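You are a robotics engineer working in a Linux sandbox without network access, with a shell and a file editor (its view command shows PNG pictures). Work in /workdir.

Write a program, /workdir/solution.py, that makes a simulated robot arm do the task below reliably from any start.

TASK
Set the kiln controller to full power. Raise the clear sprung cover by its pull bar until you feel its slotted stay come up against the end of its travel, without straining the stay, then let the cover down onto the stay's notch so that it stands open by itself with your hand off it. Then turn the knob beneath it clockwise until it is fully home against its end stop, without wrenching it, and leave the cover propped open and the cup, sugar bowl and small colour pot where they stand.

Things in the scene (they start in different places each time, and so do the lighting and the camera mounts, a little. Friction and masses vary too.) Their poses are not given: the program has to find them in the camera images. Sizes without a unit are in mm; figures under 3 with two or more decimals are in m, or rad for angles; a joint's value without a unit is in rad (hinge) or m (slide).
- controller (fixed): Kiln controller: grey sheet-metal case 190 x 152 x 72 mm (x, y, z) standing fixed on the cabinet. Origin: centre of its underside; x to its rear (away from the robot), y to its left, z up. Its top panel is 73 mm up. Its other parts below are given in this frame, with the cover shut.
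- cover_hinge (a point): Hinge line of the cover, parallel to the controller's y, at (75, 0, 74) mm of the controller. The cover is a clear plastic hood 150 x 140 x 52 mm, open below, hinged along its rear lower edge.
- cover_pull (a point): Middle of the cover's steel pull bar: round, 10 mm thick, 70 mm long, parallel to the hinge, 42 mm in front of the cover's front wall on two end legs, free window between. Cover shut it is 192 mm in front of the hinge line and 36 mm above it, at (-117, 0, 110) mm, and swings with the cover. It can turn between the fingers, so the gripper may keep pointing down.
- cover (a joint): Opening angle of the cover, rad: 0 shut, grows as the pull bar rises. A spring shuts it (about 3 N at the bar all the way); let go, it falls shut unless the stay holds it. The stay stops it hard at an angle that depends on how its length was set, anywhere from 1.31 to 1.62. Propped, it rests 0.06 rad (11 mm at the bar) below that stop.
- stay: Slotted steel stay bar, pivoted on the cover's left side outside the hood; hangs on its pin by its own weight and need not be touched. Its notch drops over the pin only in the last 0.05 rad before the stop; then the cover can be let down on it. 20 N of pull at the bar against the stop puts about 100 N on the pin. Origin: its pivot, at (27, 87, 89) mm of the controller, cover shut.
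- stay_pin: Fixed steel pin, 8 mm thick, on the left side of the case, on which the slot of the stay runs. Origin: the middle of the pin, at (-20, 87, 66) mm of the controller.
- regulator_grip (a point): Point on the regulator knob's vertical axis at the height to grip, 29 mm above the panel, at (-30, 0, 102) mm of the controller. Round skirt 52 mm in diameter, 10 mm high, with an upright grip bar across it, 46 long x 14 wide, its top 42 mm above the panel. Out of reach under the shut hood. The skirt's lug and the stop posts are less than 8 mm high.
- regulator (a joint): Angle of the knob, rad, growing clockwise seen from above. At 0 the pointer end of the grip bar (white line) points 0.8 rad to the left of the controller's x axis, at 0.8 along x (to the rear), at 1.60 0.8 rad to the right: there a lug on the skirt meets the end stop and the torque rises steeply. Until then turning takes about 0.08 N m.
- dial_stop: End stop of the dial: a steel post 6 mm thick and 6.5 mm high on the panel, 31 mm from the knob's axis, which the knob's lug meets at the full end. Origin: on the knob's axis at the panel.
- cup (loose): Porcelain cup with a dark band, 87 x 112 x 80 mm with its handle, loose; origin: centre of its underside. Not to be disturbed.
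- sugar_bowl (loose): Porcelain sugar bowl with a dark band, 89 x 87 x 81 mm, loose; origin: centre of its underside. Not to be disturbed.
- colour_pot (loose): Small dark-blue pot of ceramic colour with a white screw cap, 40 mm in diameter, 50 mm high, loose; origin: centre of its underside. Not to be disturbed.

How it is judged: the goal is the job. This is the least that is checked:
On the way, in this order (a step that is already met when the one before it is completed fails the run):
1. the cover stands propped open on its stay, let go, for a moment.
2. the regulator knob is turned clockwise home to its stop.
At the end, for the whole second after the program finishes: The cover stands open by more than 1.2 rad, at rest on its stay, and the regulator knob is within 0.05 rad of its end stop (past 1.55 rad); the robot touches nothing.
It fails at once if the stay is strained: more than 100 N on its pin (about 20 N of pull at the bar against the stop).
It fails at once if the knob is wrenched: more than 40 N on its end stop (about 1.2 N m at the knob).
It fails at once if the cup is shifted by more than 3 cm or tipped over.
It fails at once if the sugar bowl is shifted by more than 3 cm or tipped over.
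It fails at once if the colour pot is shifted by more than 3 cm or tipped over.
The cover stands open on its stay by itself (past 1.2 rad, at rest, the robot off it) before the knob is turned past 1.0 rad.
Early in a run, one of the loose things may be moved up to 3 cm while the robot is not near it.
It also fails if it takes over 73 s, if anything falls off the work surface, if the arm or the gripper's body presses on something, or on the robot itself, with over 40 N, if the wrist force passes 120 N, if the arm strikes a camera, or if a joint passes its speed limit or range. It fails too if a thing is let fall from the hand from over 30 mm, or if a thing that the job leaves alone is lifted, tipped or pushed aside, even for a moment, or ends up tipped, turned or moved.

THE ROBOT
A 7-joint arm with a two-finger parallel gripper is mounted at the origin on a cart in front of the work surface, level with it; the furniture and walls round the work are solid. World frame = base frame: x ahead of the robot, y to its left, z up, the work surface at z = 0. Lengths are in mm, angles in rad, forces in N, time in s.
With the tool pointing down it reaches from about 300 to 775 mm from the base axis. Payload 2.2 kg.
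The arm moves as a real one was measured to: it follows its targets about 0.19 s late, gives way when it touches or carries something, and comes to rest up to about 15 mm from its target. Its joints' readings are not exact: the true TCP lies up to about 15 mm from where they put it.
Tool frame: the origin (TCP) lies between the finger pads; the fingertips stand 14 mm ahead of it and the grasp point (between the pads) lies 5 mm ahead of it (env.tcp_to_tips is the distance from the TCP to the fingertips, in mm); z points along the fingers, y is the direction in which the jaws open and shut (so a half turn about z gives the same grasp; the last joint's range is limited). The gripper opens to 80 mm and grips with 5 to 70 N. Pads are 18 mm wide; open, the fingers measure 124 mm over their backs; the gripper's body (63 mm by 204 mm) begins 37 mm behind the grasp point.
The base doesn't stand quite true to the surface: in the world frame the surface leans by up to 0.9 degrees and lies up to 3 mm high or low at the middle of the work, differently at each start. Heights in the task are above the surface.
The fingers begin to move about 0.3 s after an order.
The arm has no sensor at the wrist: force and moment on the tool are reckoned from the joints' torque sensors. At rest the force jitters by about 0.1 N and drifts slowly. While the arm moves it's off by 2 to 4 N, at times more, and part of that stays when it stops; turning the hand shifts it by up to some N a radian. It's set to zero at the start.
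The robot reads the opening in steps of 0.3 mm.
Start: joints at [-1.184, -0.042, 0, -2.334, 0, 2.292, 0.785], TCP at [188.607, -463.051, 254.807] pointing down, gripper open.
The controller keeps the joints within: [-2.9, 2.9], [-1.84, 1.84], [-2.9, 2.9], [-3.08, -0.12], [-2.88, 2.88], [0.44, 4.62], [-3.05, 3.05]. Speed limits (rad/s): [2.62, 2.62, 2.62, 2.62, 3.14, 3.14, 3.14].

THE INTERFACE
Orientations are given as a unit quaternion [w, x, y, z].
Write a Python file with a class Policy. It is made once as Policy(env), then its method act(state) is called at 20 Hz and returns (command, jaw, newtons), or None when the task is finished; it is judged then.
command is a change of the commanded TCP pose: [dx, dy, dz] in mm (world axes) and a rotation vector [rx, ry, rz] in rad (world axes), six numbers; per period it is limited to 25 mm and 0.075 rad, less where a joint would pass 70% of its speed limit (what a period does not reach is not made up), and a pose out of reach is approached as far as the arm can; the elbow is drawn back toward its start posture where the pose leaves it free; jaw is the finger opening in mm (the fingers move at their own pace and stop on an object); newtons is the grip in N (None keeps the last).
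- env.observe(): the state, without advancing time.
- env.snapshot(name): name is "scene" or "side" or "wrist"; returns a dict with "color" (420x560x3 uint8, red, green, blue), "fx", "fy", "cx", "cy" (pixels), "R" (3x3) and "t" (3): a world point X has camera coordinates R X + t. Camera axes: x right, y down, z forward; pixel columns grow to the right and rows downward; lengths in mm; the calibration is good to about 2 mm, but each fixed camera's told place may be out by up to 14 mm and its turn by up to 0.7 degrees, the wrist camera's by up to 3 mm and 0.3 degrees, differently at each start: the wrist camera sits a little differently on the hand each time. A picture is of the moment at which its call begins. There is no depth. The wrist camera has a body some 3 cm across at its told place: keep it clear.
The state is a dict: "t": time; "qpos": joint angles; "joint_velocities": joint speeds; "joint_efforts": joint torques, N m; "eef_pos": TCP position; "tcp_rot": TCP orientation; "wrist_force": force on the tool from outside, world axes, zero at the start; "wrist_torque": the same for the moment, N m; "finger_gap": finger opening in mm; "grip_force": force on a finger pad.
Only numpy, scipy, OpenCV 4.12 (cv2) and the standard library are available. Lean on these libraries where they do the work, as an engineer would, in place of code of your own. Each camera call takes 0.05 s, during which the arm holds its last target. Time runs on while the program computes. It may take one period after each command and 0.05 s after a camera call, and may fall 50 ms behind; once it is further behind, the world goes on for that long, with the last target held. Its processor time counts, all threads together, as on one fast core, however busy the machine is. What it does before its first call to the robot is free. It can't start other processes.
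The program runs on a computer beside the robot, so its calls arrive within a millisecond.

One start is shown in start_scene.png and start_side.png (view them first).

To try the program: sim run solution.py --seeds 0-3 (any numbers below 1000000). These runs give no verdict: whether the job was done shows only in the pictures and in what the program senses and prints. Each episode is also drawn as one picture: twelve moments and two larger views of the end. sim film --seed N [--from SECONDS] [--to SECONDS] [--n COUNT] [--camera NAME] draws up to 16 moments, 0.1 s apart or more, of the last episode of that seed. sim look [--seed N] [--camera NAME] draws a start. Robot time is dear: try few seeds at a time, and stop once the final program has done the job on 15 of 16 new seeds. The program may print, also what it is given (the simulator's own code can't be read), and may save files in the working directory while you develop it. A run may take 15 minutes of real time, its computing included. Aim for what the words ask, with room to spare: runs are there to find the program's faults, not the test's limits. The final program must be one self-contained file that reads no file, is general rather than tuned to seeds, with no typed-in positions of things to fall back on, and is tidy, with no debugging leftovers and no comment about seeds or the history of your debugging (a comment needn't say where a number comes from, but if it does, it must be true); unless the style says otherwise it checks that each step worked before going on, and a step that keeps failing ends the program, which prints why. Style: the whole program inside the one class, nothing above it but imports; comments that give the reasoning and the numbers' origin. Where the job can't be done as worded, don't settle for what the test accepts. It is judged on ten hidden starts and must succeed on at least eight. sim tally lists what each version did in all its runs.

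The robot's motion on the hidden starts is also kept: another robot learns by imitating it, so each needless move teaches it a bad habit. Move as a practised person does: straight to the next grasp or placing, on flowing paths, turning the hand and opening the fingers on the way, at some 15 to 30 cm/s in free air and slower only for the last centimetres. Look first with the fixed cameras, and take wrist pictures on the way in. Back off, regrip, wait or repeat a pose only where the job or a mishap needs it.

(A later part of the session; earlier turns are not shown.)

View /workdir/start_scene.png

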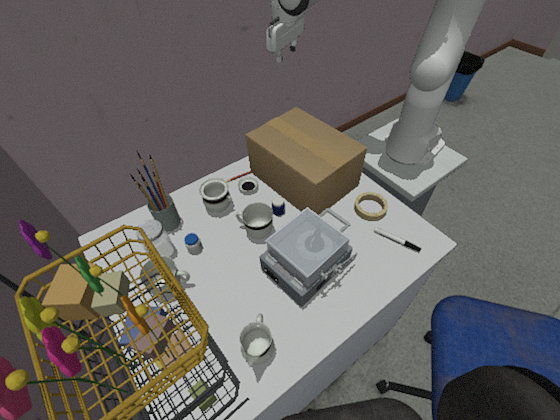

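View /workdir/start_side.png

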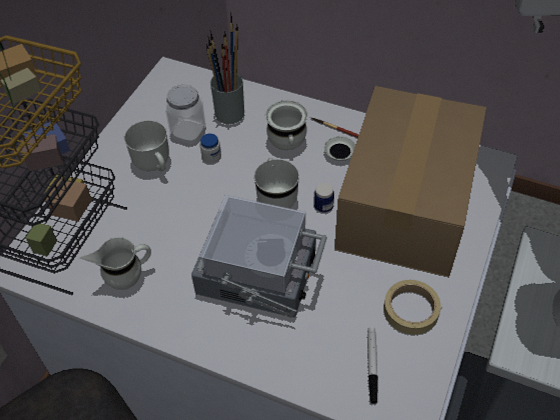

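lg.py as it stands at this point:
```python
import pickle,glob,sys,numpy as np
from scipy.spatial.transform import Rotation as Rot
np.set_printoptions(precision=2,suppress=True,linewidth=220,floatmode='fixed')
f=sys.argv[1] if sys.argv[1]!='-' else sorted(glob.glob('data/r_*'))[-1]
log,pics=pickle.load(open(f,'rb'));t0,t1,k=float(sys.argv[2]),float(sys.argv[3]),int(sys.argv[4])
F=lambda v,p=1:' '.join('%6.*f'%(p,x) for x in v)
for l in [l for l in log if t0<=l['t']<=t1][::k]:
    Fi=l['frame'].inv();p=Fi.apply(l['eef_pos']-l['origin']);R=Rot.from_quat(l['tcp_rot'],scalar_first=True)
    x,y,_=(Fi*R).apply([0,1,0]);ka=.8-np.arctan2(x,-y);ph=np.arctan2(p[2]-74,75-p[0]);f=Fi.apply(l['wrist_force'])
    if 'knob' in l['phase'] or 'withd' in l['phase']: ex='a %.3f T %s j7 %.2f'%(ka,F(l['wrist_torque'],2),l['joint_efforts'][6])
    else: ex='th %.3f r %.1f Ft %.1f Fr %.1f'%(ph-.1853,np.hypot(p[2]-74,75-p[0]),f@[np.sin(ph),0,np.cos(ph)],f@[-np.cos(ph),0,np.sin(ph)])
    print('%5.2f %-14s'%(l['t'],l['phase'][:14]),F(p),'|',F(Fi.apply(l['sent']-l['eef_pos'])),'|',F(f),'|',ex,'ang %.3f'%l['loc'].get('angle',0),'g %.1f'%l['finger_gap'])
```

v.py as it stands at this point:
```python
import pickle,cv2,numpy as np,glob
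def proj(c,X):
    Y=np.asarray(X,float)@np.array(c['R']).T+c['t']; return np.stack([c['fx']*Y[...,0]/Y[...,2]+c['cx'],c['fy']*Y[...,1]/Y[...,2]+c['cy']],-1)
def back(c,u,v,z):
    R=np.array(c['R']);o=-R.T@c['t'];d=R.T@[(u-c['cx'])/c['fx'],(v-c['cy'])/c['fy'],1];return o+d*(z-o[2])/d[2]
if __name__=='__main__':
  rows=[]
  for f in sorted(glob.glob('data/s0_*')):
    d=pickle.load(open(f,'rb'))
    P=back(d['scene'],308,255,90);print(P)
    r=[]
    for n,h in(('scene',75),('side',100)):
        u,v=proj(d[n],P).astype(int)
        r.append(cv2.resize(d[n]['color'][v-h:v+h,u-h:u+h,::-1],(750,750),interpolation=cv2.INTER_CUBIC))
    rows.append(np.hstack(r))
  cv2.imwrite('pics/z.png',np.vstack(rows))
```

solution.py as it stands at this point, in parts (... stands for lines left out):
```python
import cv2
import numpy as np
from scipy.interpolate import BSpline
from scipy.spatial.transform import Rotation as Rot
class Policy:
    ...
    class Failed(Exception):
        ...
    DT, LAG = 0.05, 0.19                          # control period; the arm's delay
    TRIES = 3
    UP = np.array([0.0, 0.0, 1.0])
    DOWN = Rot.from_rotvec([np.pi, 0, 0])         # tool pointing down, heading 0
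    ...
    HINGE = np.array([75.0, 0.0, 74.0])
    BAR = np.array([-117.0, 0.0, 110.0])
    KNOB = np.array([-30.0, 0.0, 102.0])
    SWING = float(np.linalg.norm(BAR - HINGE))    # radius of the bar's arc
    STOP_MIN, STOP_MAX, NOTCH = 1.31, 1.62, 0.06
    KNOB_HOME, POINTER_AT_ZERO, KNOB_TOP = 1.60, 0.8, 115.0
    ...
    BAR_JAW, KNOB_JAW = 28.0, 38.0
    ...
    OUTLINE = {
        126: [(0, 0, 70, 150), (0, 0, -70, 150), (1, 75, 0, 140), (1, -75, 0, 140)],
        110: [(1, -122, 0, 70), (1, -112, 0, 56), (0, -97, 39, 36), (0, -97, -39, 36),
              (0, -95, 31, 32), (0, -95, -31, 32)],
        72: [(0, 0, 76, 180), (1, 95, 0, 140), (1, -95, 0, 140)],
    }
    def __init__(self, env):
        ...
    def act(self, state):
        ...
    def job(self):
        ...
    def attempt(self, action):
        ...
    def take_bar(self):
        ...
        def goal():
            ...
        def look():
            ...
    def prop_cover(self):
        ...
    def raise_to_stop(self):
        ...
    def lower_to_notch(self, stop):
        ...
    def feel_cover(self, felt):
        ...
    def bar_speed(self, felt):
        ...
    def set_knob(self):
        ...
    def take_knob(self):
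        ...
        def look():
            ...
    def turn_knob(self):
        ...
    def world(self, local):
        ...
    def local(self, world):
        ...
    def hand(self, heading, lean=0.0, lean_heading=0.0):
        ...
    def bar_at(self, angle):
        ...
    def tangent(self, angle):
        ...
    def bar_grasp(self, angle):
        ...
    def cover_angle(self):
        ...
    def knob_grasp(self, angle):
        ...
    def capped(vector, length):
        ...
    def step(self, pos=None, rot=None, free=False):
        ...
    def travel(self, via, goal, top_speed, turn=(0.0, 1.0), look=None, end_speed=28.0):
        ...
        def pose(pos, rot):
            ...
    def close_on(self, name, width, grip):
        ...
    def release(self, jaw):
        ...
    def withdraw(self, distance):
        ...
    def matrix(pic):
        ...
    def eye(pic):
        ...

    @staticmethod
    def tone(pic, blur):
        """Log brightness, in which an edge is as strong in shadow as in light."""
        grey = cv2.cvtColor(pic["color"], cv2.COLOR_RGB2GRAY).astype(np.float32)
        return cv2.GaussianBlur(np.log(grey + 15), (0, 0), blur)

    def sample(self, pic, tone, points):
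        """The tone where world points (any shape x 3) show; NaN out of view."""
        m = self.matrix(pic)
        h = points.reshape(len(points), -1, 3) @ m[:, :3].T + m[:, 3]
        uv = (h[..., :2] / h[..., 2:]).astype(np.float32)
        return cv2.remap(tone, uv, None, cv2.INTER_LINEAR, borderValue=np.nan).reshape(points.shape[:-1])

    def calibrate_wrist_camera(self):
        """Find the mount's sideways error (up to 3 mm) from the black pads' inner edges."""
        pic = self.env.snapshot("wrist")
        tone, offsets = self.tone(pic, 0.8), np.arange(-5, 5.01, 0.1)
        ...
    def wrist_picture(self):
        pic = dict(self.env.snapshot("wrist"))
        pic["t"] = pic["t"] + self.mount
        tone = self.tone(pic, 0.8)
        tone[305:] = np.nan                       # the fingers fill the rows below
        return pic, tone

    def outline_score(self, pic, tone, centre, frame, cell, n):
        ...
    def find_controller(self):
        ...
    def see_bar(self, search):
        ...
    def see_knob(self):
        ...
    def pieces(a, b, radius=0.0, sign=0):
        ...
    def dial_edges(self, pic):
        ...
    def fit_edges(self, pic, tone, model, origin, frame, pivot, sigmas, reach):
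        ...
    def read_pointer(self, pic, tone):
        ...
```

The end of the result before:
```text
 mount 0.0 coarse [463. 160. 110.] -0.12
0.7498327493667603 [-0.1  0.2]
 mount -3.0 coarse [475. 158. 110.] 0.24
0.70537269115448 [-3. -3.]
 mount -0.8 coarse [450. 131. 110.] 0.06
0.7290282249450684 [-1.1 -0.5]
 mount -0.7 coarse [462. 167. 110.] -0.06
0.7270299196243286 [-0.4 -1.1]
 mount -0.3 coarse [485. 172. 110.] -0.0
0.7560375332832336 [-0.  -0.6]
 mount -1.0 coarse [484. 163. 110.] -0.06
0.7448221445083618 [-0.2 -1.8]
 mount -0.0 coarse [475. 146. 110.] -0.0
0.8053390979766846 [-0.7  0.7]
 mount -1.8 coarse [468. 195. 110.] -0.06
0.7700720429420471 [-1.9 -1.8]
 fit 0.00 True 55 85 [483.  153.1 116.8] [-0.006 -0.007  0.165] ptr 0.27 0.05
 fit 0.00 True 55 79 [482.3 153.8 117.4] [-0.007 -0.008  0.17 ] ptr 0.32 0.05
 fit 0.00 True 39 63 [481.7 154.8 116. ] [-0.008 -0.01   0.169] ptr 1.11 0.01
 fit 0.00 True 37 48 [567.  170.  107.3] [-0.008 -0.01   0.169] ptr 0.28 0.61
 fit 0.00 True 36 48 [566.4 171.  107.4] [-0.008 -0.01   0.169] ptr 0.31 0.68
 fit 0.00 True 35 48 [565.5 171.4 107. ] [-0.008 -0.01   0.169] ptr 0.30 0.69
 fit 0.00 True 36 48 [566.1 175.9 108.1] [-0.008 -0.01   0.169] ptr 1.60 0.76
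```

```bash
cd /workdir; sim run dbg.py --seeds 2-5
```

```text
seed 2: ran (20.47 s, 0.23 s of it while the program computed)
  peaks (forces smoothed over 0.04 s; joint_speed as a share of its limit): {'wrist_N': 11.02, 'joint_speed': 0.42}
  printed:
     mount -0.7 coarse [462. 167. 110.] -0.06
     fit 3.52 False 37 85 [462.4 166.8 110. ] [-0.   -0.   -0.06]
     fit 3.67 False 29 68 [462.4 166.8 110. ] [-0.   -0.   -0.06]
     fit 3.88 False 13 64 [462.4 166.8 110. ] [-0.   -0.   -0.06]
    Trying again at 4.8 s: the wrist camera does not find the pull bar
     fit 4.83 True 45 84 [467.2 143.8 117.2] [ 0.002 -0.005 -0.103] ptr 0.43 0.06
     fit 5.58 True 50 83 [466.4 144.7 114.9] [ 0.002 -0.011 -0.107] ptr 0.41 0.06
     fit 5.78 True 31 61 [465.6 145.6 115.3] [ 0.001 -0.016 -0.106] ptr 1.56 0.00
     grip 7.03 s gap 9.2 [ 0.  -2.1  3.8]
     stop 10.68 s 1.511
     notch 11.57 s True drop 0.083
     fit 13.88 True 32 48 [552.5 138.7 106.2] [ 0.001 -0.016 -0.106] ptr 0.43 0.75
     fit 14.12 True 36 48 [551.2 140.  105.9] [ 0.001 -0.016 -0.106] ptr 0.40 0.80
     fit 14.38 True 31 43 [550.4 140.8 105.3] [ 0.001 -0.016 -0.106] ptr 0.41 0.91
     grip 15.62 s gap 13.9 [ 2.2 -0.8  3.3]
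     home 17.93 s 1.619 gap 13.9
     fit 19.12 True 26 33 [550.5 143.1 107.1] [ 0.001 -0.016 -0.106] ptr 1.60 1.05
    Done at 19.1 s: cover propped at 1.43 rad, knob seen at 1.60 rad
    /workdir/data/r_1799214480_1441.pkl
seed 3: ran (17.49 s, 0.09 s of it while the program computed)
  peaks (forces smoothed over 0.04 s; joint_speed as a share of its limit): {'wrist_N': 13.29, 'joint_speed': 0.49}
  printed:
     mount -0.8 coarse [450. 131. 110.] 0.06
     fit 3.44 True 45 87 [456.4 124.4 111.8] [-0.001 -0.003  0.048] ptr 0.32 0.05
     fit 3.64 True 35 76 [455.2 126.2 117.6] [-0.003 -0.005  0.048] ptr 0.27 0.06
     fit 3.79 True 27 60 [454.8 126.8 117.5] [-0.003 -0.007  0.052] ptr -0.15 0.00
     grip 5.14 s gap 9.2 [ 0.2 -1.3  3.5]
     stop 7.89 s 1.344
     notch 8.69 s True drop 0.075
     fit 10.89 True 35 48 [543.5 131.4 105.6] [-0.003 -0.007  0.052] ptr 0.31 0.66
     fit 11.14 True 35 48 [543.  132.  105.8] [-0.003 -0.007  0.052] ptr 0.30 0.74
     fit 11.34 True 28 42 [542.8 132.3 105.3] [-0.003 -0.007  0.052] ptr 0.30 0.80
     grip 12.59 s gap 13.9 [ 2.4 -1.3  4.2]
     home 14.94 s 1.612 gap 13.9
     fit 16.14 True 22 30 [542.1 136.1 105.3] [-0.003 -0.007  0.052] ptr 1.61 0.79
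    Done at 16.1 s: cover propped at 1.27 rad, knob seen at 1.61 rad
    /workdir/data/r_1799214470_1442.pkl
seed 4: ran (18.82 s, 0.32 s of it while the program computed)
  peaks (forces smoothed over 0.04 s; joint_speed as a share of its limit): {'wrist_N': 11.1, 'joint_speed': 0.41}
  printed:
     mount -1.0 coarse [484. 163. 110.] -0.06
     fit 3.62 True 55 83 [502.3 160.4 117. ] [-0.004 -0.008 -0.108] ptr 0.28 0.09
     fit 3.77 True 47 72 [502.  161.6 115.9] [-0.006 -0.016 -0.108] ptr 1.13 0.00
     fit 3.92 True 36 49 [500.9 162.5 116.8] [-0.007 -0.02  -0.105] ptr -0.15 0.00
     grip 5.27 s gap 9.2 [ 0.7 -1.5  3.3]
     stop 8.92 s 1.528
     notch 9.97 s True drop 0.086
     fit 12.12 True 41 48 [589.8 152.9 106.6] [-0.007 -0.02  -0.105] ptr 0.25 0.64
     fit 12.37 True 36 48 [588.6 153.9 107. ] [-0.007 -0.02  -0.105] ptr 0.30 0.75
     fit 12.57 True 30 44 [587.9 154.6 107.4] [-0.007 -0.02  -0.105] ptr 0.28 0.82
     grip 13.82 s gap 13.9 [ 2.3 -1.1  3. ]
     home 16.27 s 1.625 gap 13.9
     fit 17.47 True 26 34 [587.9 154.  107.6] [-0.007 -0.02  -0.105] ptr 1.60 0.90
    Done at 17.5 s: cover propped at 1.44 rad, knob seen at 1.60 rad
    /workdir/data/r_1799214472_1444.pkl
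seed 5: ran (17.77 s, 0.07 s of it while the program computed)
  peaks (forces smoothed over 0.04 s; joint_speed as a share of its limit): {'wrist_N': 11.92, 'joint_speed': 0.4}
  printed:
     mount -0.3 coarse [485. 172. 110.] -0.0
     fit 3.42 True 44 85 [494.9 171.1 114. ] [ 0.003 -0.003 -0.05 ] ptr 0.29 0.06
     fit 3.58 True 42 79 [493.7 171.9 116.5] [ 0.003 -0.011 -0.047] ptr 0.31 0.07
     fit 3.73 True 32 59 [493.2 172.5 114.8] [ 0.004 -0.016 -0.043] ptr -0.15 0.00
     grip 5.12 s gap 9.2 [ 0.2 -2.   3.2]
     stop 7.88 s 1.361
     notch 8.88 s True drop 0.078
     fit 11.07 True 35 48 [583.4 169.6 108.4] [ 0.004 -0.016 -0.043] ptr 0.30 0.69
     fit 11.32 True 35 48 [582.5 170.4 108. ] [ 0.004 -0.016 -0.043] ptr 0.30 0.78
     fit 11.57 True 31 42 [582.2 171.  106.7] [ 0.004 -0.016 -0.043] ptr 0.29 0.82
     grip 12.82 s gap 13.9 [ 2.1 -1.   3.9]
     home 15.22 s 1.618 gap 13.9
     fit 16.43 True 25 32 [581.  168.8 106.7] [ 0.004 -0.016 -0.043] ptr 1.58 0.75
    Done at 16.4 s: cover propped at 1.28 rad, knob seen at 1.58 rad
    /workdir/data/r_1799214472_1443.pkl
seed 2 drawn, picture: /workdir/pics/film_14_2.png
seed 3 drawn, picture: /workdir/pics/film_14_3.png
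seed 4 drawn, picture: /workdir/pics/film_14_4.png
seed 5 drawn, picture: /workdir/pics/film_14_5.png
4 run
```

```bash
cd /workdir; cat > ov.py <<'E'
import pickle,glob,numpy as np,cv2,time,sys
import solution
from v import proj
np.set_printoptions(precision=3,suppress=True,linewidth=200)
class E:
    tcp_to_tips=13.6
    def snapshot(s,n): return s.c
from scipy.spatial.transform import Rotation as Rot
def replay(f,phase='take_bar'):
    log,pics=pickle.load(open(f,'rb'));e=E();P=solution.Policy(e);st=log[0]
    if pics[0]['name']!='wrist':return
    P.pos=st['eef_pos'];P.rot=Rot.from_quat(st['tcp_rot'],scalar_first=True);P.gap=st['finger_gap'];e.c=pics[0];P.calibrate_wrist_camera();P.knob_contrast=0
    ok=False
    for i,c in enumerate([c for c in pics[3:] if phase in c['phase']][:3]):
        e.c=c;L={}
        if i==0:P.origin,P.frame=c['origin'],c['frame']
        def tr(fr,ev,x):
            if ev=='return' and fr.f_code.co_name=='fit_edges':L.update(fr.f_locals)
        sys.setprofile(tr);r=P.see_bar(not ok) if phase=='take_bar' else P.see_knob();sys.setprofile(None);ok|=r
        L['r']=r;L['res']=L['miss']-L['rows']@L['delta'];yield P,L
def overlay(L,k=1.5):
    c=L['pic'];im=cv2.resize(c['color'][...,::-1],None,fx=k,fy=k,interpolation=cv2.INTER_CUBIC)
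    for i in range(len(L['a'])):
        e=(proj(c,np.array([L['a'][i],L['b'][i]])+L['normal'][i]*L['model'][i,6])+.5)*k-.5
        cv2.line(im,*[tuple((x*16).astype(int)) for x in e],(0,200,0) if L['found'][i] and abs(L['res'][i])<.7 else (0,0,255),1,cv2.LINE_AA,4)
    return im
if __name__=='__main__':
  rows=[]
  for f in sys.argv[1:]:
    rows.append(np.hstack([overlay(L)[:560,280:] for P,L in replay(f)]))
  cv2.imwrite('pics/z.png',np.vstack(rows))
E
python3 ov.py data/r_*_1441.pkl data/r_*_1442.pkl data/r_*_1443.pkl; python3 lg.py data/r_*_1442.pkl 3.8 9.6 2;python3 lg.py data/r_*_1442.pkl 11.6 15.6 2
```

View /workdir/pics/z.png

```text
 3.89 attempt/take_b -116.9    2.7  162.6 |    3.3    1.3  -24.9 |   -1.8   -1.6   -0.6 | th 0.247 r 211.4 Ft -1.3 Fr 1.3 ang 0.000 g 27.9
 3.99 attempt/take_b -115.9    1.6  151.5 |    2.1    2.2  -21.7 |   -1.2   -2.7   -0.7 | th 0.200 r 206.0 Ft -1.2 Fr 0.9 ang 0.000 g 27.9
 4.09 attempt/take_b -115.2    1.1  142.2 |    1.1    2.5  -18.8 |   -3.4   -2.7    0.3 | th 0.159 r 202.0 Ft -0.9 Fr 3.3 ang 0.000 g 27.9
 4.19 attempt/take_b -115.1    1.1  134.1 |    0.7    2.3  -15.9 |   -2.3   -2.1   -0.4 | th 0.121 r 199.4 Ft -1.0 Fr 2.1 ang 0.000 g 27.9
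 4.29 attempt/take_b -115.4    1.3  127.0 |    0.6    1.8  -13.2 |   -3.0   -1.9   -0.7 | th 0.086 r 197.7 Ft -1.5 Fr 2.7 ang 0.000 g 27.9
 4.39 attempt/take_b -115.8    1.5  121.2 |    0.6    1.3  -10.8 |   -3.8   -2.5   -1.2 | th 0.057 r 196.5 Ft -2.1 Fr 3.4 ang 0.000 g 27.9
 4.49 attempt/take_b -116.0    1.4  116.5 |    0.6    1.1   -8.1 |   -2.8   -2.1    0.3 | th 0.034 r 195.7 Ft -0.3 Fr 2.8 ang 0.000 g 27.9
 4.59 attempt/take_b -116.2    1.1  112.8 |    0.6    1.0   -3.9 |   -1.9   -2.8   -0.2 | th 0.015 r 195.1 Ft -0.6 Fr 1.8 ang 0.000 g 27.9
 4.69 attempt/take_b -116.4    0.8  110.2 |    0.6    1.1   -0.9 |   -2.7   -1.8   -1.3 | th 0.002 r 194.8 Ft -1.7 Fr 2.4 ang 0.000 g 27.9
 4.79 attempt/take_b -116.4    0.4  109.3 |    0.4    1.3    0.8 |   -2.8   -1.3   -0.6 | th -0.003 r 194.7 Ft -1.1 Fr 2.7 ang 0.000 g 27.9
 4.89 attempt/take_b -116.2    0.2  109.3 |    0.0    1.4    1.7 |   -3.2   -0.6   -0.2 | th -0.003 r 194.4 Ft -0.7 Fr 3.1 ang 0.000 g 25.8
 4.99 attempt/take_b -116.1    0.1  109.3 |   -0.1    1.6    1.7 |   -3.6   -1.0   -1.2 | th -0.003 r 194.3 Ft -1.9 Fr 3.3 ang 0.000 g 17.0
 5.09 attempt/take_b -118.3    0.2  108.2 |    2.1    1.4    2.7 |   -4.2   -3.9    4.9 | th -0.010 r 196.3 Ft 4.1 Fr 5.0 ang 0.000 g 9.2
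 5.19 prop_cover/rai -118.3    0.2  108.6 |    1.4    1.6    2.1 |   -4.4   -2.0    1.3 | th -0.008 r 196.3 Ft 0.5 Fr 4.6 ang 0.017 g 9.2
 5.29 prop_cover/rai -118.3    0.2  108.5 |    3.2    1.6    9.9 |   -3.6   -1.5    1.3 | th -0.009 r 196.4 Ft 0.7 Fr 3.7 ang 0.058 g 9.2
 5.39 prop_cover/rai -118.2    0.2  108.8 |    6.5    1.6   21.5 |   -4.8   -2.2    0.0 | th -0.007 r 196.3 Ft -0.8 Fr 4.7 ang 0.121 g 9.2
 5.49 prop_cover/rai -117.9    0.2  109.7 |   11.8    1.6   36.0 |   -5.6   -2.6   -3.8 | th -0.002 r 196.2 Ft -4.7 Fr 4.8 ang 0.205 g 9.2
 5.59 prop_cover/rai -117.3    0.2  113.0 |   18.3    1.6   48.2 |   -5.2   -1.1   -5.8 | th 0.015 r 196.2 Ft -6.7 Fr 3.9 ang 0.292 g 9.2
 5.69 prop_cover/rai -115.3    0.1  121.7 |   24.8    1.7   54.2 |   -8.3   -2.0   -4.7 | th 0.060 r 196.2 Ft -6.6 Fr 6.9 ang 0.379 g 9.2
 5.79 prop_cover/rai -111.7   -0.1  135.1 |   30.9    1.9   54.8 |   -9.8   -2.2   -3.6 | th 0.131 r 196.5 Ft -6.5 Fr 8.3 ang 0.466 g 9.2
 5.89 prop_cover/rai -106.3   -0.2  151.2 |   36.3    2.0   51.7 |  -12.4   -1.3   -1.5 | th 0.217 r 197.0 Ft -6.2 Fr 10.9 ang 0.553 g 9.2
 5.99 prop_cover/rai  -98.9   -0.4  168.2 |   40.9    2.2   46.8 |  -13.9   -2.3   -1.4 | th 0.311 r 197.8 Ft -7.9 Fr 11.5 ang 0.640 g 9.2
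 6.09 prop_cover/rai  -89.9   -0.6  184.7 |   44.9    2.4   41.2 |  -13.7   -3.3    0.6 | th 0.406 r 198.6 Ft -7.2 Fr 11.7 ang 0.727 g 9.2
 6.19 prop_cover/rai  -79.5   -0.7  200.4 |   48.4    2.5   35.4 |  -14.1   -3.8    2.7 | th 0.500 r 199.6 Ft -6.9 Fr 12.6 ang 0.814 g 9.2
 6.29 prop_cover/rai  -67.5   -0.9  215.2 |   51.1    2.7   29.1 |  -13.0   -5.0    4.2 | th 0.595 r 200.6 Ft -6.2 Fr 12.2 ang 0.901 g 9.2
 6.39 prop_cover/rai  -53.8   -1.1  229.3 |   52.7    2.9   22.2 |  -10.6   -2.9    0.8 | th 0.693 r 201.8 Ft -7.7 Fr 7.4 ang 0.988 g 9.2
 6.49 prop_cover/rai  -38.9   -1.2  241.8 |   53.2    3.0   15.4 |  -10.7   -3.4    1.8 | th 0.789 r 202.8 Ft -7.8 Fr 7.5 ang 1.072 g 9.2
 6.59 prop_cover/rai  -23.9   -1.3  252.1 |   50.5    3.1    8.7 |   -8.3   -3.1    2.4 | th 0.879 r 203.7 Ft -6.1 Fr 6.1 ang 1.137 g 9.2
 6.69 prop_cover/rai   -9.3   -1.4  260.1 |   45.4    3.2    2.8 |   -9.8   -2.4    3.7 | th 0.960 r 204.3 Ft -7.4 Fr 7.4 ang 1.187 g 9.2
 6.79 prop_cover/rai    4.8   -1.5  266.1 |   38.7    3.3   -1.8 |   -8.7   -2.4    2.0 | th 1.035 r 204.5 Ft -7.5 Fr 4.9 ang 1.226 g 9.2
 6.89 prop_cover/rai   17.4   -1.6  269.8 |   31.9    3.4   -4.7 |   -8.7   -2.3    4.9 | th 1.099 r 204.1 Ft -7.0 Fr 7.2 ang 1.255 g 9.2
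 6.99 prop_cover/rai   27.7   -1.6  272.2 |   25.9    3.4   -6.6 |   -6.8   -3.8    3.4 | th 1.151 r 203.8 Ft -5.9 Fr 4.9 ang 1.278 g 9.2
 7.09 prop_cover/rai   35.7   -1.7  273.7 |   21.4    3.4   -7.7 |   -7.5   -3.6    5.0 | th 1.191 r 203.5 Ft -6.4 Fr 6.4 ang 1.296 g 9.2
 7.19 prop_cover/rai   41.8   -1.7  274.6 |   18.8    3.4   -8.3 |   -6.7   -2.8    5.1 | th 1.222 r 203.3 Ft -5.8 Fr 6.1 ang 1.314 g 9.2
 7.29 prop_cover/rai   46.6   -1.7  275.2 |   17.5    3.5   -8.7 |   -7.7   -3.7    3.6 | th 1.245 r 203.2 Ft -7.1 Fr 4.6 ang 1.332 g 9.2
 7.39 prop_cover/rai   50.6   -1.7  275.6 |   17.0    3.5   -8.9 |   -7.3   -3.0    2.7 | th 1.265 r 203.0 Ft -7.0 Fr 3.5 ang 1.350 g 9.2
 7.49 prop_cover/rai   54.2   -1.7  275.8 |   16.9    3.5   -9.1 |   -6.7   -4.2    3.1 | th 1.283 r 202.9 Ft -6.4 Fr 3.8 ang 1.368 g 9.2
 7.59 prop_cover/rai   57.8   -1.7  276.0 |   16.8    3.5   -9.3 |   -6.4   -3.9    5.6 | th 1.301 r 202.8 Ft -5.9 Fr 6.1 ang 1.386 g 9.2
 7.69 prop_cover/rai   61.4   -1.7  276.2 |   16.7    3.5   -9.4 |   -6.5   -2.9    5.2 | th 1.318 r 202.6 Ft -6.1 Fr 5.6 ang 1.404 g 9.2
 7.79 prop_cover/rai   64.3   -1.7  276.2 |   17.3    3.5   -9.6 |  -10.4   -2.8    5.9 | th 1.333 r 202.5 Ft -10.1 Fr 6.5 ang 1.422 g 9.2
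 7.89 prop_cover/low   65.3   -1.7  276.3 |   -6.5    3.5  -10.3 |  -11.6   -3.8    5.7 | th 1.338 r 202.5 Ft -11.3 Fr 6.3 ang 1.296 g 9.2
 7.99 prop_cover/low   66.0   -1.7  276.3 |  -12.0    3.5  -10.6 |  -11.7   -3.3    7.6 | th 1.341 r 202.5 Ft -11.4 Fr 8.1 ang 1.280 g 9.2
 8.09 prop_cover/low   63.7   -1.7  276.1 |  -12.7    3.5  -10.7 |   -6.7   -4.2    6.5 | th 1.330 r 202.4 Ft -6.4 Fr 6.9 ang 1.265 g 9.2
 8.19 prop_cover/low   60.5   -1.7  275.9 |  -12.5    3.5  -11.0 |   -4.6   -5.1    5.4 | th 1.314 r 202.4 Ft -4.2 Fr 5.7 ang 1.249 g 9.2
 8.29 prop_cover/low   58.1   -1.7  275.7 |  -13.0    3.5  -11.2 |   -3.9   -3.8    6.2 | th 1.302 r 202.5 Ft -3.3 Fr 6.5 ang 1.234 g 9.2
 8.39 prop_cover/low   55.7   -1.7  275.6 |  -13.6    3.5  -11.5 |   -4.0   -4.6    6.2 | th 1.290 r 202.5 Ft -3.3 Fr 6.5 ang 1.219 g 9.2
 8.49 prop_cover/low   53.3   -1.7  275.3 |  -14.1    3.5  -11.8 |   -4.7   -3.6    5.6 | th 1.278 r 202.5 Ft -4.1 Fr 6.1 ang 1.203 g 9.2
 8.59 prop_cover/low   51.0   -1.7  275.1 |  -14.8    3.5  -12.1 |   -1.2   -2.9    4.9 | th 1.267 r 202.5 Ft -0.6 Fr 5.0 ang 1.188 g 9.2
 8.69 prop_cover/rel   50.1   -1.6  275.0 |    0.8    1.6   -1.1 |   -0.6   -3.0    6.2 | th 1.262 r 202.5 Ft 0.2 Fr 6.2 ang 0.000 g 9.2
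 8.79 prop_cover/rel   49.5   -1.6  275.1 |    1.3    1.6   -1.1 |   -0.4   -1.9    2.4 | th 1.260 r 202.7 Ft -0.1 Fr 2.5 ang 0.000 g 9.2
 8.89 prop_cover/rel   50.1   -1.7  275.3 |    0.8    1.7   -1.4 |   -0.6   -0.9   -1.1 | th 1.262 r 202.9 Ft -0.7 Fr -1.0 ang 0.000 g 9.2
 8.99 prop_cover/rel   50.1   -1.7  275.3 |    0.8    1.6   -1.4 |   -0.5   -0.9   -1.1 | th 1.262 r 202.9 Ft -0.6 Fr -1.0 ang 0.000 g 9.2
 9.09 prop_cover/rel   50.0   -1.7  274.8 |    0.8    1.7   -0.9 |   -2.2   -1.1   -2.0 | th 1.262 r 202.3 Ft -2.4 Fr -1.7 ang 0.000 g 15.3
 9.19 prop_cover/rel   50.0   -1.8  273.6 |    0.9    1.7    0.3 |   -2.7   -1.7   -1.5 | th 1.261 r 201.2 Ft -2.9 Fr -1.2 ang 0.000 g 24.8
 9.29 attempt/set_kn   49.9   -1.8  272.8 |    0.0    1.8    5.7 |   -2.9   -1.8   -1.2 | a -0.763 T  -0.18   0.55   0.08 j7 0.32 ang 0.000 g 34.7
 9.39 attempt/set_kn   49.9   -1.8  272.6 |   -3.2    1.5   15.3 |   -3.1   -1.7   -1.5 | a -0.763 T  -0.19   0.55   0.09 j7 0.38 ang 0.000 g 37.7
 9.49 attempt/set_kn   50.1   -1.6  273.0 |  -11.3   -0.0   28.3 |   -2.6   -1.8   -1.2 | a -0.763 T  -0.17   0.54   0.07 j7 0.29 ang 0.000 g 38.1
 9.59 attempt/set_kn   50.7   -1.2  276.4 |  -26.8   -3.8   38.4 |   -2.8   -1.6   -3.4 | a -0.763 T  -0.23   0.59   0.09 j7 0.28 ang 0.000 g 38.1
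11.64 attempt/set_kn  -52.7   -8.8  128.6 |   14.1    3.9  -15.8 |   -2.0   -0.9   -0.7 | a 0.309 T  -0.29   0.61  -0.01 j7 -0.31 ang 0.000 g 38.1
11.74 attempt/set_kn  -49.0   -7.7  121.2 |   12.4    3.3  -12.2 |   -2.0    0.5   -1.9 | a 0.307 T  -0.27   0.66   0.06 j7 -0.35 ang 0.000 g 38.1
11.84 attempt/set_kn  -45.5   -7.2  115.1 |   10.6    3.3   -9.0 |   -2.1   -0.5   -1.7 | a 0.305 T  -0.31   0.65   0.02 j7 -0.27 ang 0.000 g 38.1
11.94 attempt/set_kn  -42.7   -7.0  110.4 |    8.2    3.3   -4.9 |   -1.5   -0.1   -1.0 | a 0.305 T  -0.28   0.59   0.03 j7 -0.35 ang 0.000 g 38.1
12.04 attempt/set_kn  -40.5   -6.7  107.0 |    5.8    3.0   -0.6 |   -3.4   -0.5   -1.1 | a 0.306 T  -0.30   0.67   0.04 j7 -0.35 ang 0.000 g 38.1
12.14 attempt/set_kn  -39.2   -6.3  105.0 |    3.9    2.7    2.4 |   -2.0   -0.1   -2.2 | a 0.307 T  -0.32   0.68   0.04 j7 -0.31 ang 0.000 g 38.1
12.24 attempt/set_kn  -38.6   -6.0  104.8 |    2.6    2.4    3.8 |   -2.3   -1.1   -1.8 | a 0.308 T  -0.36   0.67  -0.02 j7 -0.23 ang 0.000 g 38.1
12.34 attempt/set_kn  -38.3   -5.6  105.2 |    1.9    2.0    4.0 |   -2.4   -1.2   -1.3 | a 0.308 T  -0.34   0.66  -0.02 j7 -0.14 ang 0.000 g 32.0
12.44 attempt/set_kn  -38.0   -5.4  105.5 |    1.5    1.8    3.6 |   -3.0   -1.0   -1.2 | a 0.302 T  -0.34   0.68   0.01 j7 0.10 ang 0.000 g 22.4
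12.54 attempt/set_kn  -38.6   -3.0  105.7 |    2.1   -0.7    3.5 |   -2.1   -6.6   -5.7 | a 0.293 T  -2.26   0.84  -0.54 j7 0.26 ang 0.000 g 13.9
12.64 attempt/set_kn  -38.5   -3.3  105.6 |    1.9   -0.1    3.5 |   -3.1   -0.8   -3.3 | a 0.290 T  -0.51   0.97  -0.04 j7 0.30 ang 0.323 g 13.9
12.74 attempt/set_kn  -38.5   -3.3  105.6 |    1.6    0.5    3.5 |   -4.3    0.3   -3.2 | a 0.290 T  -0.21   1.09   0.15 j7 0.38 ang 0.375 g 13.9
12.84 attempt/set_kn  -38.5   -3.2  105.7 |    1.2    1.4    3.5 |   -4.3    1.1   -1.5 | a 0.304 T  -0.20   0.94   0.31 j7 0.60 ang 0.458 g 13.9
12.94 attempt/set_kn  -38.5   -2.9  105.6 |    0.9    2.3    3.5 |   -7.1    0.9    2.6 | a 0.342 T   0.06   1.44   0.45 j7 0.65 ang 0.548 g 13.9
13.04 attempt/set_kn  -38.7   -2.2  105.8 |    0.9    2.6    3.3 |   -7.7    0.4    3.4 | a 0.408 T  -0.02   1.32   0.38 j7 0.48 ang 0.638 g 13.9
13.14 attempt/set_kn  -38.9   -1.1  106.0 |    1.0    2.7    3.1 |   -4.6    0.8   -0.4 | a 0.491 T  -0.10   0.90   0.23 j7 0.47 ang 0.728 g 13.9
13.24 attempt/set_kn  -39.1   -0.1  106.3 |    1.1    2.8    2.9 |   -2.5   -0.8   -3.0 | a 0.579 T  -0.06   0.60   0.07 j7 0.32 ang 0.818 g 13.9
13.34 attempt/set_kn  -39.2    1.0  106.4 |    1.3    2.9    2.7 |   -3.2   -0.7   -2.9 | a 0.670 T   0.08   0.76   0.08 j7 0.31 ang 0.908 g 13.9
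13.44 attempt/set_kn  -39.3    2.1  106.6 |    1.6    2.9    2.6 |   -3.3    0.2   -2.5 | a 0.762 T   0.27   0.81   0.11 j7 0.24 ang 0.998 g 13.9
13.54 attempt/set_kn  -39.6    3.2  106.6 |    2.1    3.0    2.5 |    1.5    0.4   -4.6 | a 0.854 T   0.56   0.24   0.14 j7 0.10 ang 1.088 g 13.9
13.64 attempt/set_kn  -39.7    4.1  106.7 |    2.6    3.1    2.4 |    3.1   -0.2   -4.0 | a 0.945 T   0.54   0.12   0.13 j7 0.21 ang 1.178 g 13.9
13.74 attempt/set_kn  -39.6    5.0  106.7 |    2.9    3.3    2.4 |    0.7   -0.8   -3.7 | a 1.035 T   0.56   0.23   0.06 j7 0.09 ang 1.268 g 13.9
13.84 attempt/set_kn  -39.4    5.7  106.8 |    3.2    3.5    2.3 |    2.0   -1.1   -5.3 | a 1.125 T   0.60   0.24   0.09 j7 0.18 ang 1.352 g 13.9
13.94 attempt/set_kn  -39.1    6.4  106.8 |    3.4    3.5    2.3 |    1.3   -0.4   -4.7 | a 1.215 T   0.61   0.21   0.12 j7 0.15 ang 1.417 g 13.9
14.04 attempt/set_kn  -38.8    7.0  106.9 |    3.5    3.4    2.2 |   -0.1   -1.4   -3.9 | a 1.299 T   0.49   0.33   0.00 j7 0.11 ang 1.467 g 13.9
14.14 attempt/set_kn  -38.5    7.5  106.9 |    3.5    3.3    2.2 |   -1.5   -2.0   -2.6 | a 1.370 T   0.45   0.44  -0.08 j7 0.14 ang 1.505 g 13.9
14.24 attempt/set_kn  -38.2    7.9  106.9 |    3.5    3.2    2.2 |   -1.6   -2.1   -3.1 | a 1.426 T   0.51   0.55  -0.09 j7 0.12 ang 1.535 g 13.9
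14.34 attempt/set_kn  -38.0    8.1  106.9 |    3.5    3.2    2.2 |   -0.9   -1.7   -2.0 | a 1.471 T   0.52   0.53  -0.04 j7 0.32 ang 1.557 g 13.9
14.44 attempt/set_kn  -37.8    8.3  106.9 |    3.5    3.2    2.2 |   -2.2   -2.2   -2.6 | a 1.505 T   0.55   0.65  -0.11 j7 0.05 ang 1.577 g 13.9
14.54 attempt/set_kn  -37.7    8.4  106.9 |    3.5    3.2    2.2 |   -3.2   -0.7   -2.2 | a 1.532 T   0.61   0.68  -0.09 j7 0.06 ang 1.597 g 13.9
14.64 attempt/set_kn  -37.6    8.6  106.9 |    3.6    3.2    2.2 |   -3.7   -1.7   -3.7 | a 1.554 T   0.63   0.69  -0.16 j7 0.13 ang 1.617 g 13.9
14.74 attempt/set_kn  -37.5    8.7  106.9 |    3.7    3.3    2.2 |   -2.6   -1.2   -2.6 | a 1.575 T   0.60   0.55  -0.10 j7 0.23 ang 1.637 g 13.9
14.84 attempt/set_kn  -37.4    8.8  106.9 |    3.8    3.3    2.3 |   -1.3   -2.8   -2.5 | a 1.596 T   0.51   0.49  -0.03 j7 0.32 ang 1.657 g 13.9
14.94 attempt/set_kn  -37.4    8.9  106.9 |    4.8    2.5    0.4 |   -1.9   -2.5   -2.4 | a 1.612 T   0.47   0.54   0.22 j7 0.54 ang 0.000 g 13.9
15.04 attempt/set_kn  -37.4    9.0  106.8 |    4.7    2.4    0.5 |   -5.9   -3.6   -1.0 | a 1.623 T   0.31   1.17   0.02 j7 0.30 ang 0.000 g 13.9
15.14 attempt/set_kn  -37.3    9.1  106.8 |    4.6    2.3    0.5 |   -7.4   -2.3    3.2 | a 1.613 T   0.42   1.42  -0.26 j7 0.37 ang 0.000 g 13.9
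15.24 attempt/set_kn  -37.3    9.1  106.7 |    4.6    2.3    0.6 |   -7.7   -2.1    4.3 | a 1.610 T   0.46   1.40  -0.31 j7 0.21 ang 0.000 g 13.9
15.34 attempt/set_kn  -36.1    7.8  106.3 |    3.5    3.6    1.0 |   -0.3   -0.5   -1.1 | a 1.608 T   0.46   0.43  -0.02 j7 0.20 ang 0.000 g 20.1
15.44 attempt/set_kn  -35.1    6.5  105.2 |    1.7    5.6    3.6 |   -0.8   -2.0   -2.3 | a 1.608 T   0.46   0.51  -0.10 j7 0.25 ang 0.000 g 29.6
15.54 attempt/set_kn  -34.4    5.7  104.2 |   -1.5    8.9   11.6 |   -0.7   -0.4   -2.2 | a 1.608 T   0.52   0.51  -0.04 j7 0.15 ang 0.000 g 36.7
```

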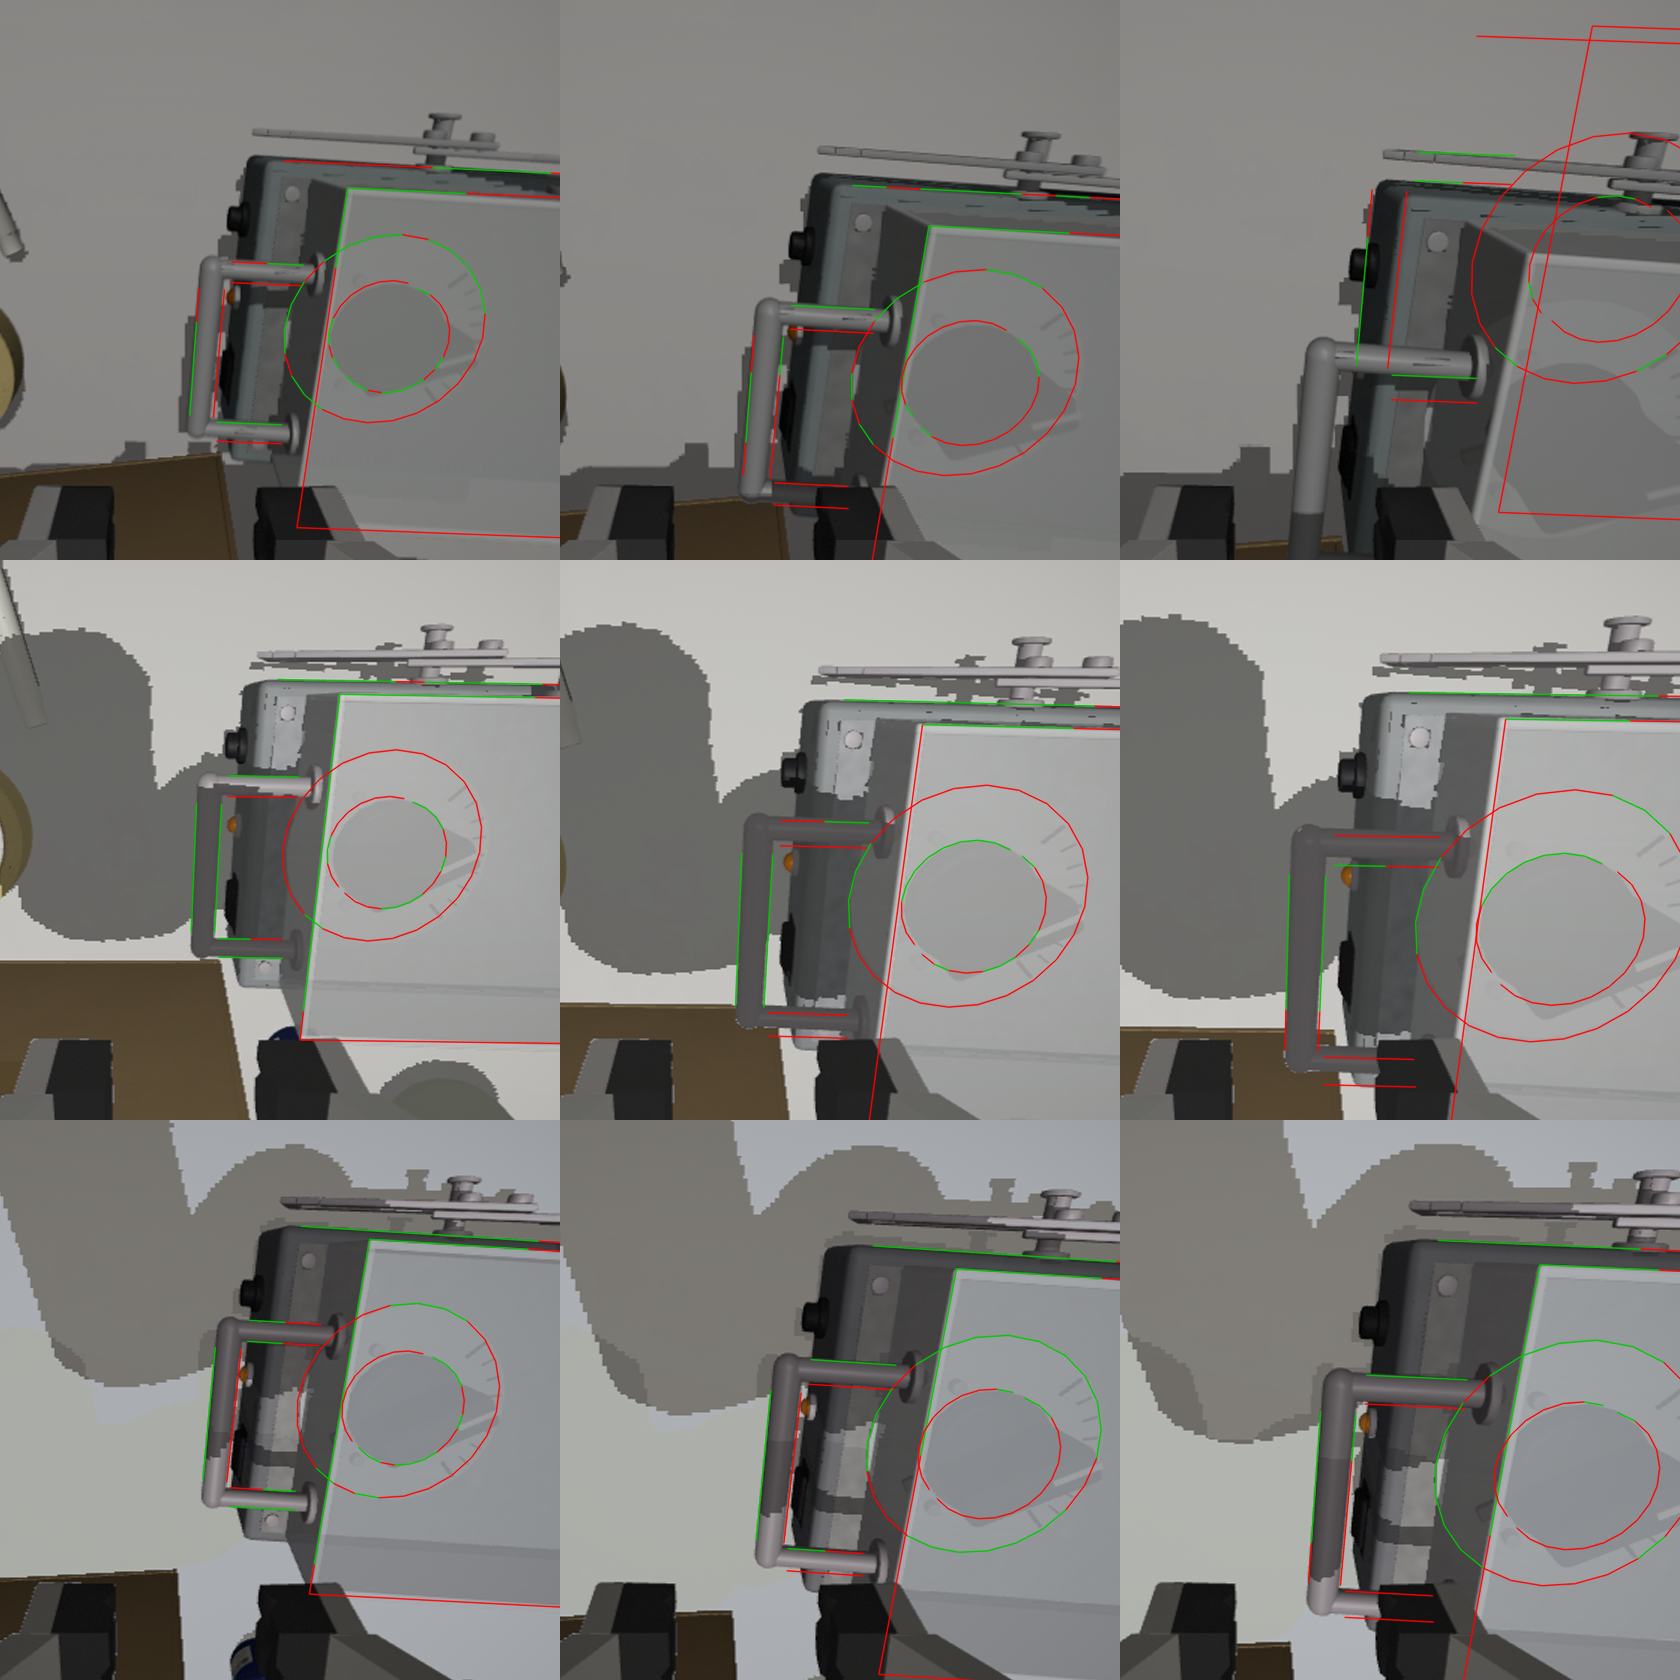

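```bash
cd /workdir; python3 - <<'E'
s=open('solution.py').read()
s=s.replace('''        tone[305:] = np.nan                       # the fingers fill the rows below
''','''        # Blank the fingers: a wedge about the jaws, with 4 mm to spare.
        wedge = [(x * 13, y * (self.gap / 2 + back), z) for x in (-1, 1) for y in (-1, 1)
                 for back, z in ((16, 17), (28, -25))]
        hull = cv2.convexHull(self.project(pic, self.pos + self.rot.apply(wedge)).astype(np.int32))
        cv2.fillConvexPoly(tone, hull, np.nan)
''')
s=s.replace('''    def sample(self, pic, tone, points):
        """The tone where world points (any shape x 3) show; NaN out of view."""
        m = self.matrix(pic)
        h = points.reshape(len(points), -1, 3) @ m[:, :3].T + m[:, 3]
        uv = (h[..., :2] / h[..., 2:]).astype(np.float32)
''','''    def project(self, pic, points):
        m = self.matrix(pic)
        h = points @ m[:, :3].T + m[:, 3]
        return (h[..., :2] / h[..., 2:]).astype(np.float32)

    def sample(self, pic, tone, points):
        """The tone where world points (any shape x 3) show; NaN out of view."""
        uv = self.project(pic, points.reshape(len(points), -1, 3))
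''')
open('solution.py','w').write(s)
s=open('ov.py').read()
s=s.replace("        e.c=c;L={}\n","        e.c=c;L={};st=min(log,key=lambda l:abs(l['t']-c['time']));P.pos=st['eef_pos'];P.rot=Rot.from_quat(st['tcp_rot'],scalar_first=True);P.gap=st['finger_gap']\n")
open('ov.py','w').write(s)
E
cat > cal.py <<'E'
from ov import *
from collections import defaultdict
for ph in('take_knob','take_bar'):
  G=defaultdict(list)
  for f in sorted(glob.glob('data/r_*')):
    out=[]
    for P,L in replay(f,ph):
        out.append('%d %d/%d %s %s'%(L['r'],L['agree'],L['seen'].sum(),(L['origin']+L['frame'].apply(L['pivot'])).round(1),(L['frame'].as_rotvec()*1000).round()))
        if not L['r']:continue
        for m,r,fo in zip(L['model'],L['res'],L['found']):
            if not fo:continue
            if m[2] in(74,83,73.5):k=('ring',m[2])
            elif abs(m[0]-m[3])<.01:k=('x',m[0].round(1),m[2],m[6])
            else:k=('y',m[1].round(1),m[2],m[6])
            G[k].append(r)
    print(f[-8:],' | '.join(out))
  for k,v in G.items():print(k,len(v),np.percentile(v,[25,50,75]).round(2))
E
python3 cal.py
python3 - <<'E'
from ov import *
ims=[]
for f in sorted(glob.glob('data/r_*'))[1:]:
  for P,L in replay(f):
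    c=L['pic'];k=5;o=L['origin'];F=L['frame']
    X,Y=np.meshgrid(np.arange(-130,-50,1/k),np.arange(85,-85,-1/k));Z=np.where(X<-84,110,126)
    uv=P.project(c,o+F.apply(np.c_[X.ravel(),Y.ravel(),Z.ravel()])).reshape(*X.shape,2)
    im=cv2.convertScaleAbs(cv2.remap(c['color'][...,::-1].copy(),uv,None,cv2.INTER_CUBIC),alpha=1.6,beta=-40)
    for x in(-122,-112,-75):im[::5,(x+130)*k]=(0,0,255)
    for y in(-70,-35,35,70):im[(85-y)*k,::5]=(0,0,255)
    ims.append(im);break
cv2.imwrite('pics/z.png',np.hstack(ims))
E
```

View /workdir/pics/z.png

```text
1282.pkl 
1442.pkl 1 35/48 [543.5 131.4 105.6] [-3. -7. 52.] | 1 34/48 [543.  132.  105.7] [-3. -7. 52.] | 1 26/41 [542.9 132.4 105.2] [-3. -7. 52.]
1443.pkl 1 35/48 [583.4 169.6 108.4] [  4. -16. -43.] | 1 34/48 [582.5 170.4 108. ] [  4. -16. -43.] | 1 30/41 [582.2 171.  106.6] [  4. -16. -43.]
1444.pkl 1 41/48 [589.8 152.9 106.6] [  -7.  -20. -105.] | 1 35/48 [588.7 153.9 107.1] [  -7.  -20. -105.] | 1 32/42 [588.3 154.8 104.1] [  -7.  -20. -105.]
1441.pkl 1 32/48 [552.5 138.7 106.2] [   1.  -16. -106.] | 1 37/48 [551.3 140.  106. ] [   1.  -16. -106.] | 1 26/41 [550.7 140.9 103. ] [   1.  -16. -106.]
('ring', np.float64(73.5)) 257 [-0.24 -0.1  -0.02]
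('ring', np.float64(83.0)) 233 [0.23 0.52 0.78]
('ring', np.float64(74.0)) 8 [-0.06 -0.05 -0.03]
1282.pkl 
1442.pkl 1 45/91 [456.4 124.3 111.8] [-1. -3. 49.] | 0 31/74 [455.2 126.1 117.5] [-3. -6. 49.] | 0 25/61 [454.7 127.2 116.6] [-3. -6. 43.]
1443.pkl 1 41/88 [494.9 170.9 113.6] [  3.  -4. -49.] | 1 42/79 [493.8 171.9 116.7] [  3. -11. -46.] | 1 38/64 [493.2 172.5 114.9] [  3. -17. -42.]
1444.pkl 1 56/87 [502.3 160.4 116.9] [  -4.   -9. -109.] | 1 49/70 [501.8 161.5 116.5] [  -5.  -15. -107.] | 1 40/56 [501.2 162.3 115.8] [  -5.  -20. -105.]
1441.pkl 1 43/85 [468.1 145.4 118.6] [   5.   -1. -109.] | 0 27/65 [463.2 149.7 128.9] [   5.   -1. -114.] | 0 17/45 [463.9 152.4 125. ] [   5.   -1. -140.]
('y', np.float64(70.0), np.float64(126.0), np.float64(0.0)) 26 [-0.01  0.01  0.19]
('x', np.float64(-75.0), np.float64(126.0), np.float64(0.0)) 47 [-0.29 -0.17 -0.04]
('x', np.float64(-117.0), np.float64(110.0), np.float64(-5.0)) 17 [-0.    0.06  0.25]
('y', np.float64(-35.0), np.float64(110.0), np.float64(-4.0)) 6 [-0.04  0.22  0.39]
('x', np.float64(-117.0), np.float64(110.0), np.float64(5.0)) 30 [-0.01  0.02  0.05]
('y', np.float64(-35.0), np.float64(110.0), np.float64(4.0)) 7 [-0.26 -0.13  0.11]
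('y', np.float64(35.0), np.float64(110.0), np.float64(4.0)) 15 [-0.28 -0.01  0.07]
('y', np.float64(76.0), np.float64(68.0), np.float64(0.0)) 52 [-0.22 -0.03  0.01]
('ring', np.float64(83.0)) 59 [-0.24  0.29  0.78]
('ring', np.float64(74.0)) 39 [0.52 0.69 0.78]
('ring', np.float64(73.5)) 126 [-0.06  0.19  0.43]
('y', np.float64(35.0), np.float64(110.0), np.float64(-4.0)) 6 [0.52 1.03 1.07]
('y', np.float64(-70.0), np.float64(126.0), np.float64(0.0)) 3 [-0.49 -0.37 -0.26]
```

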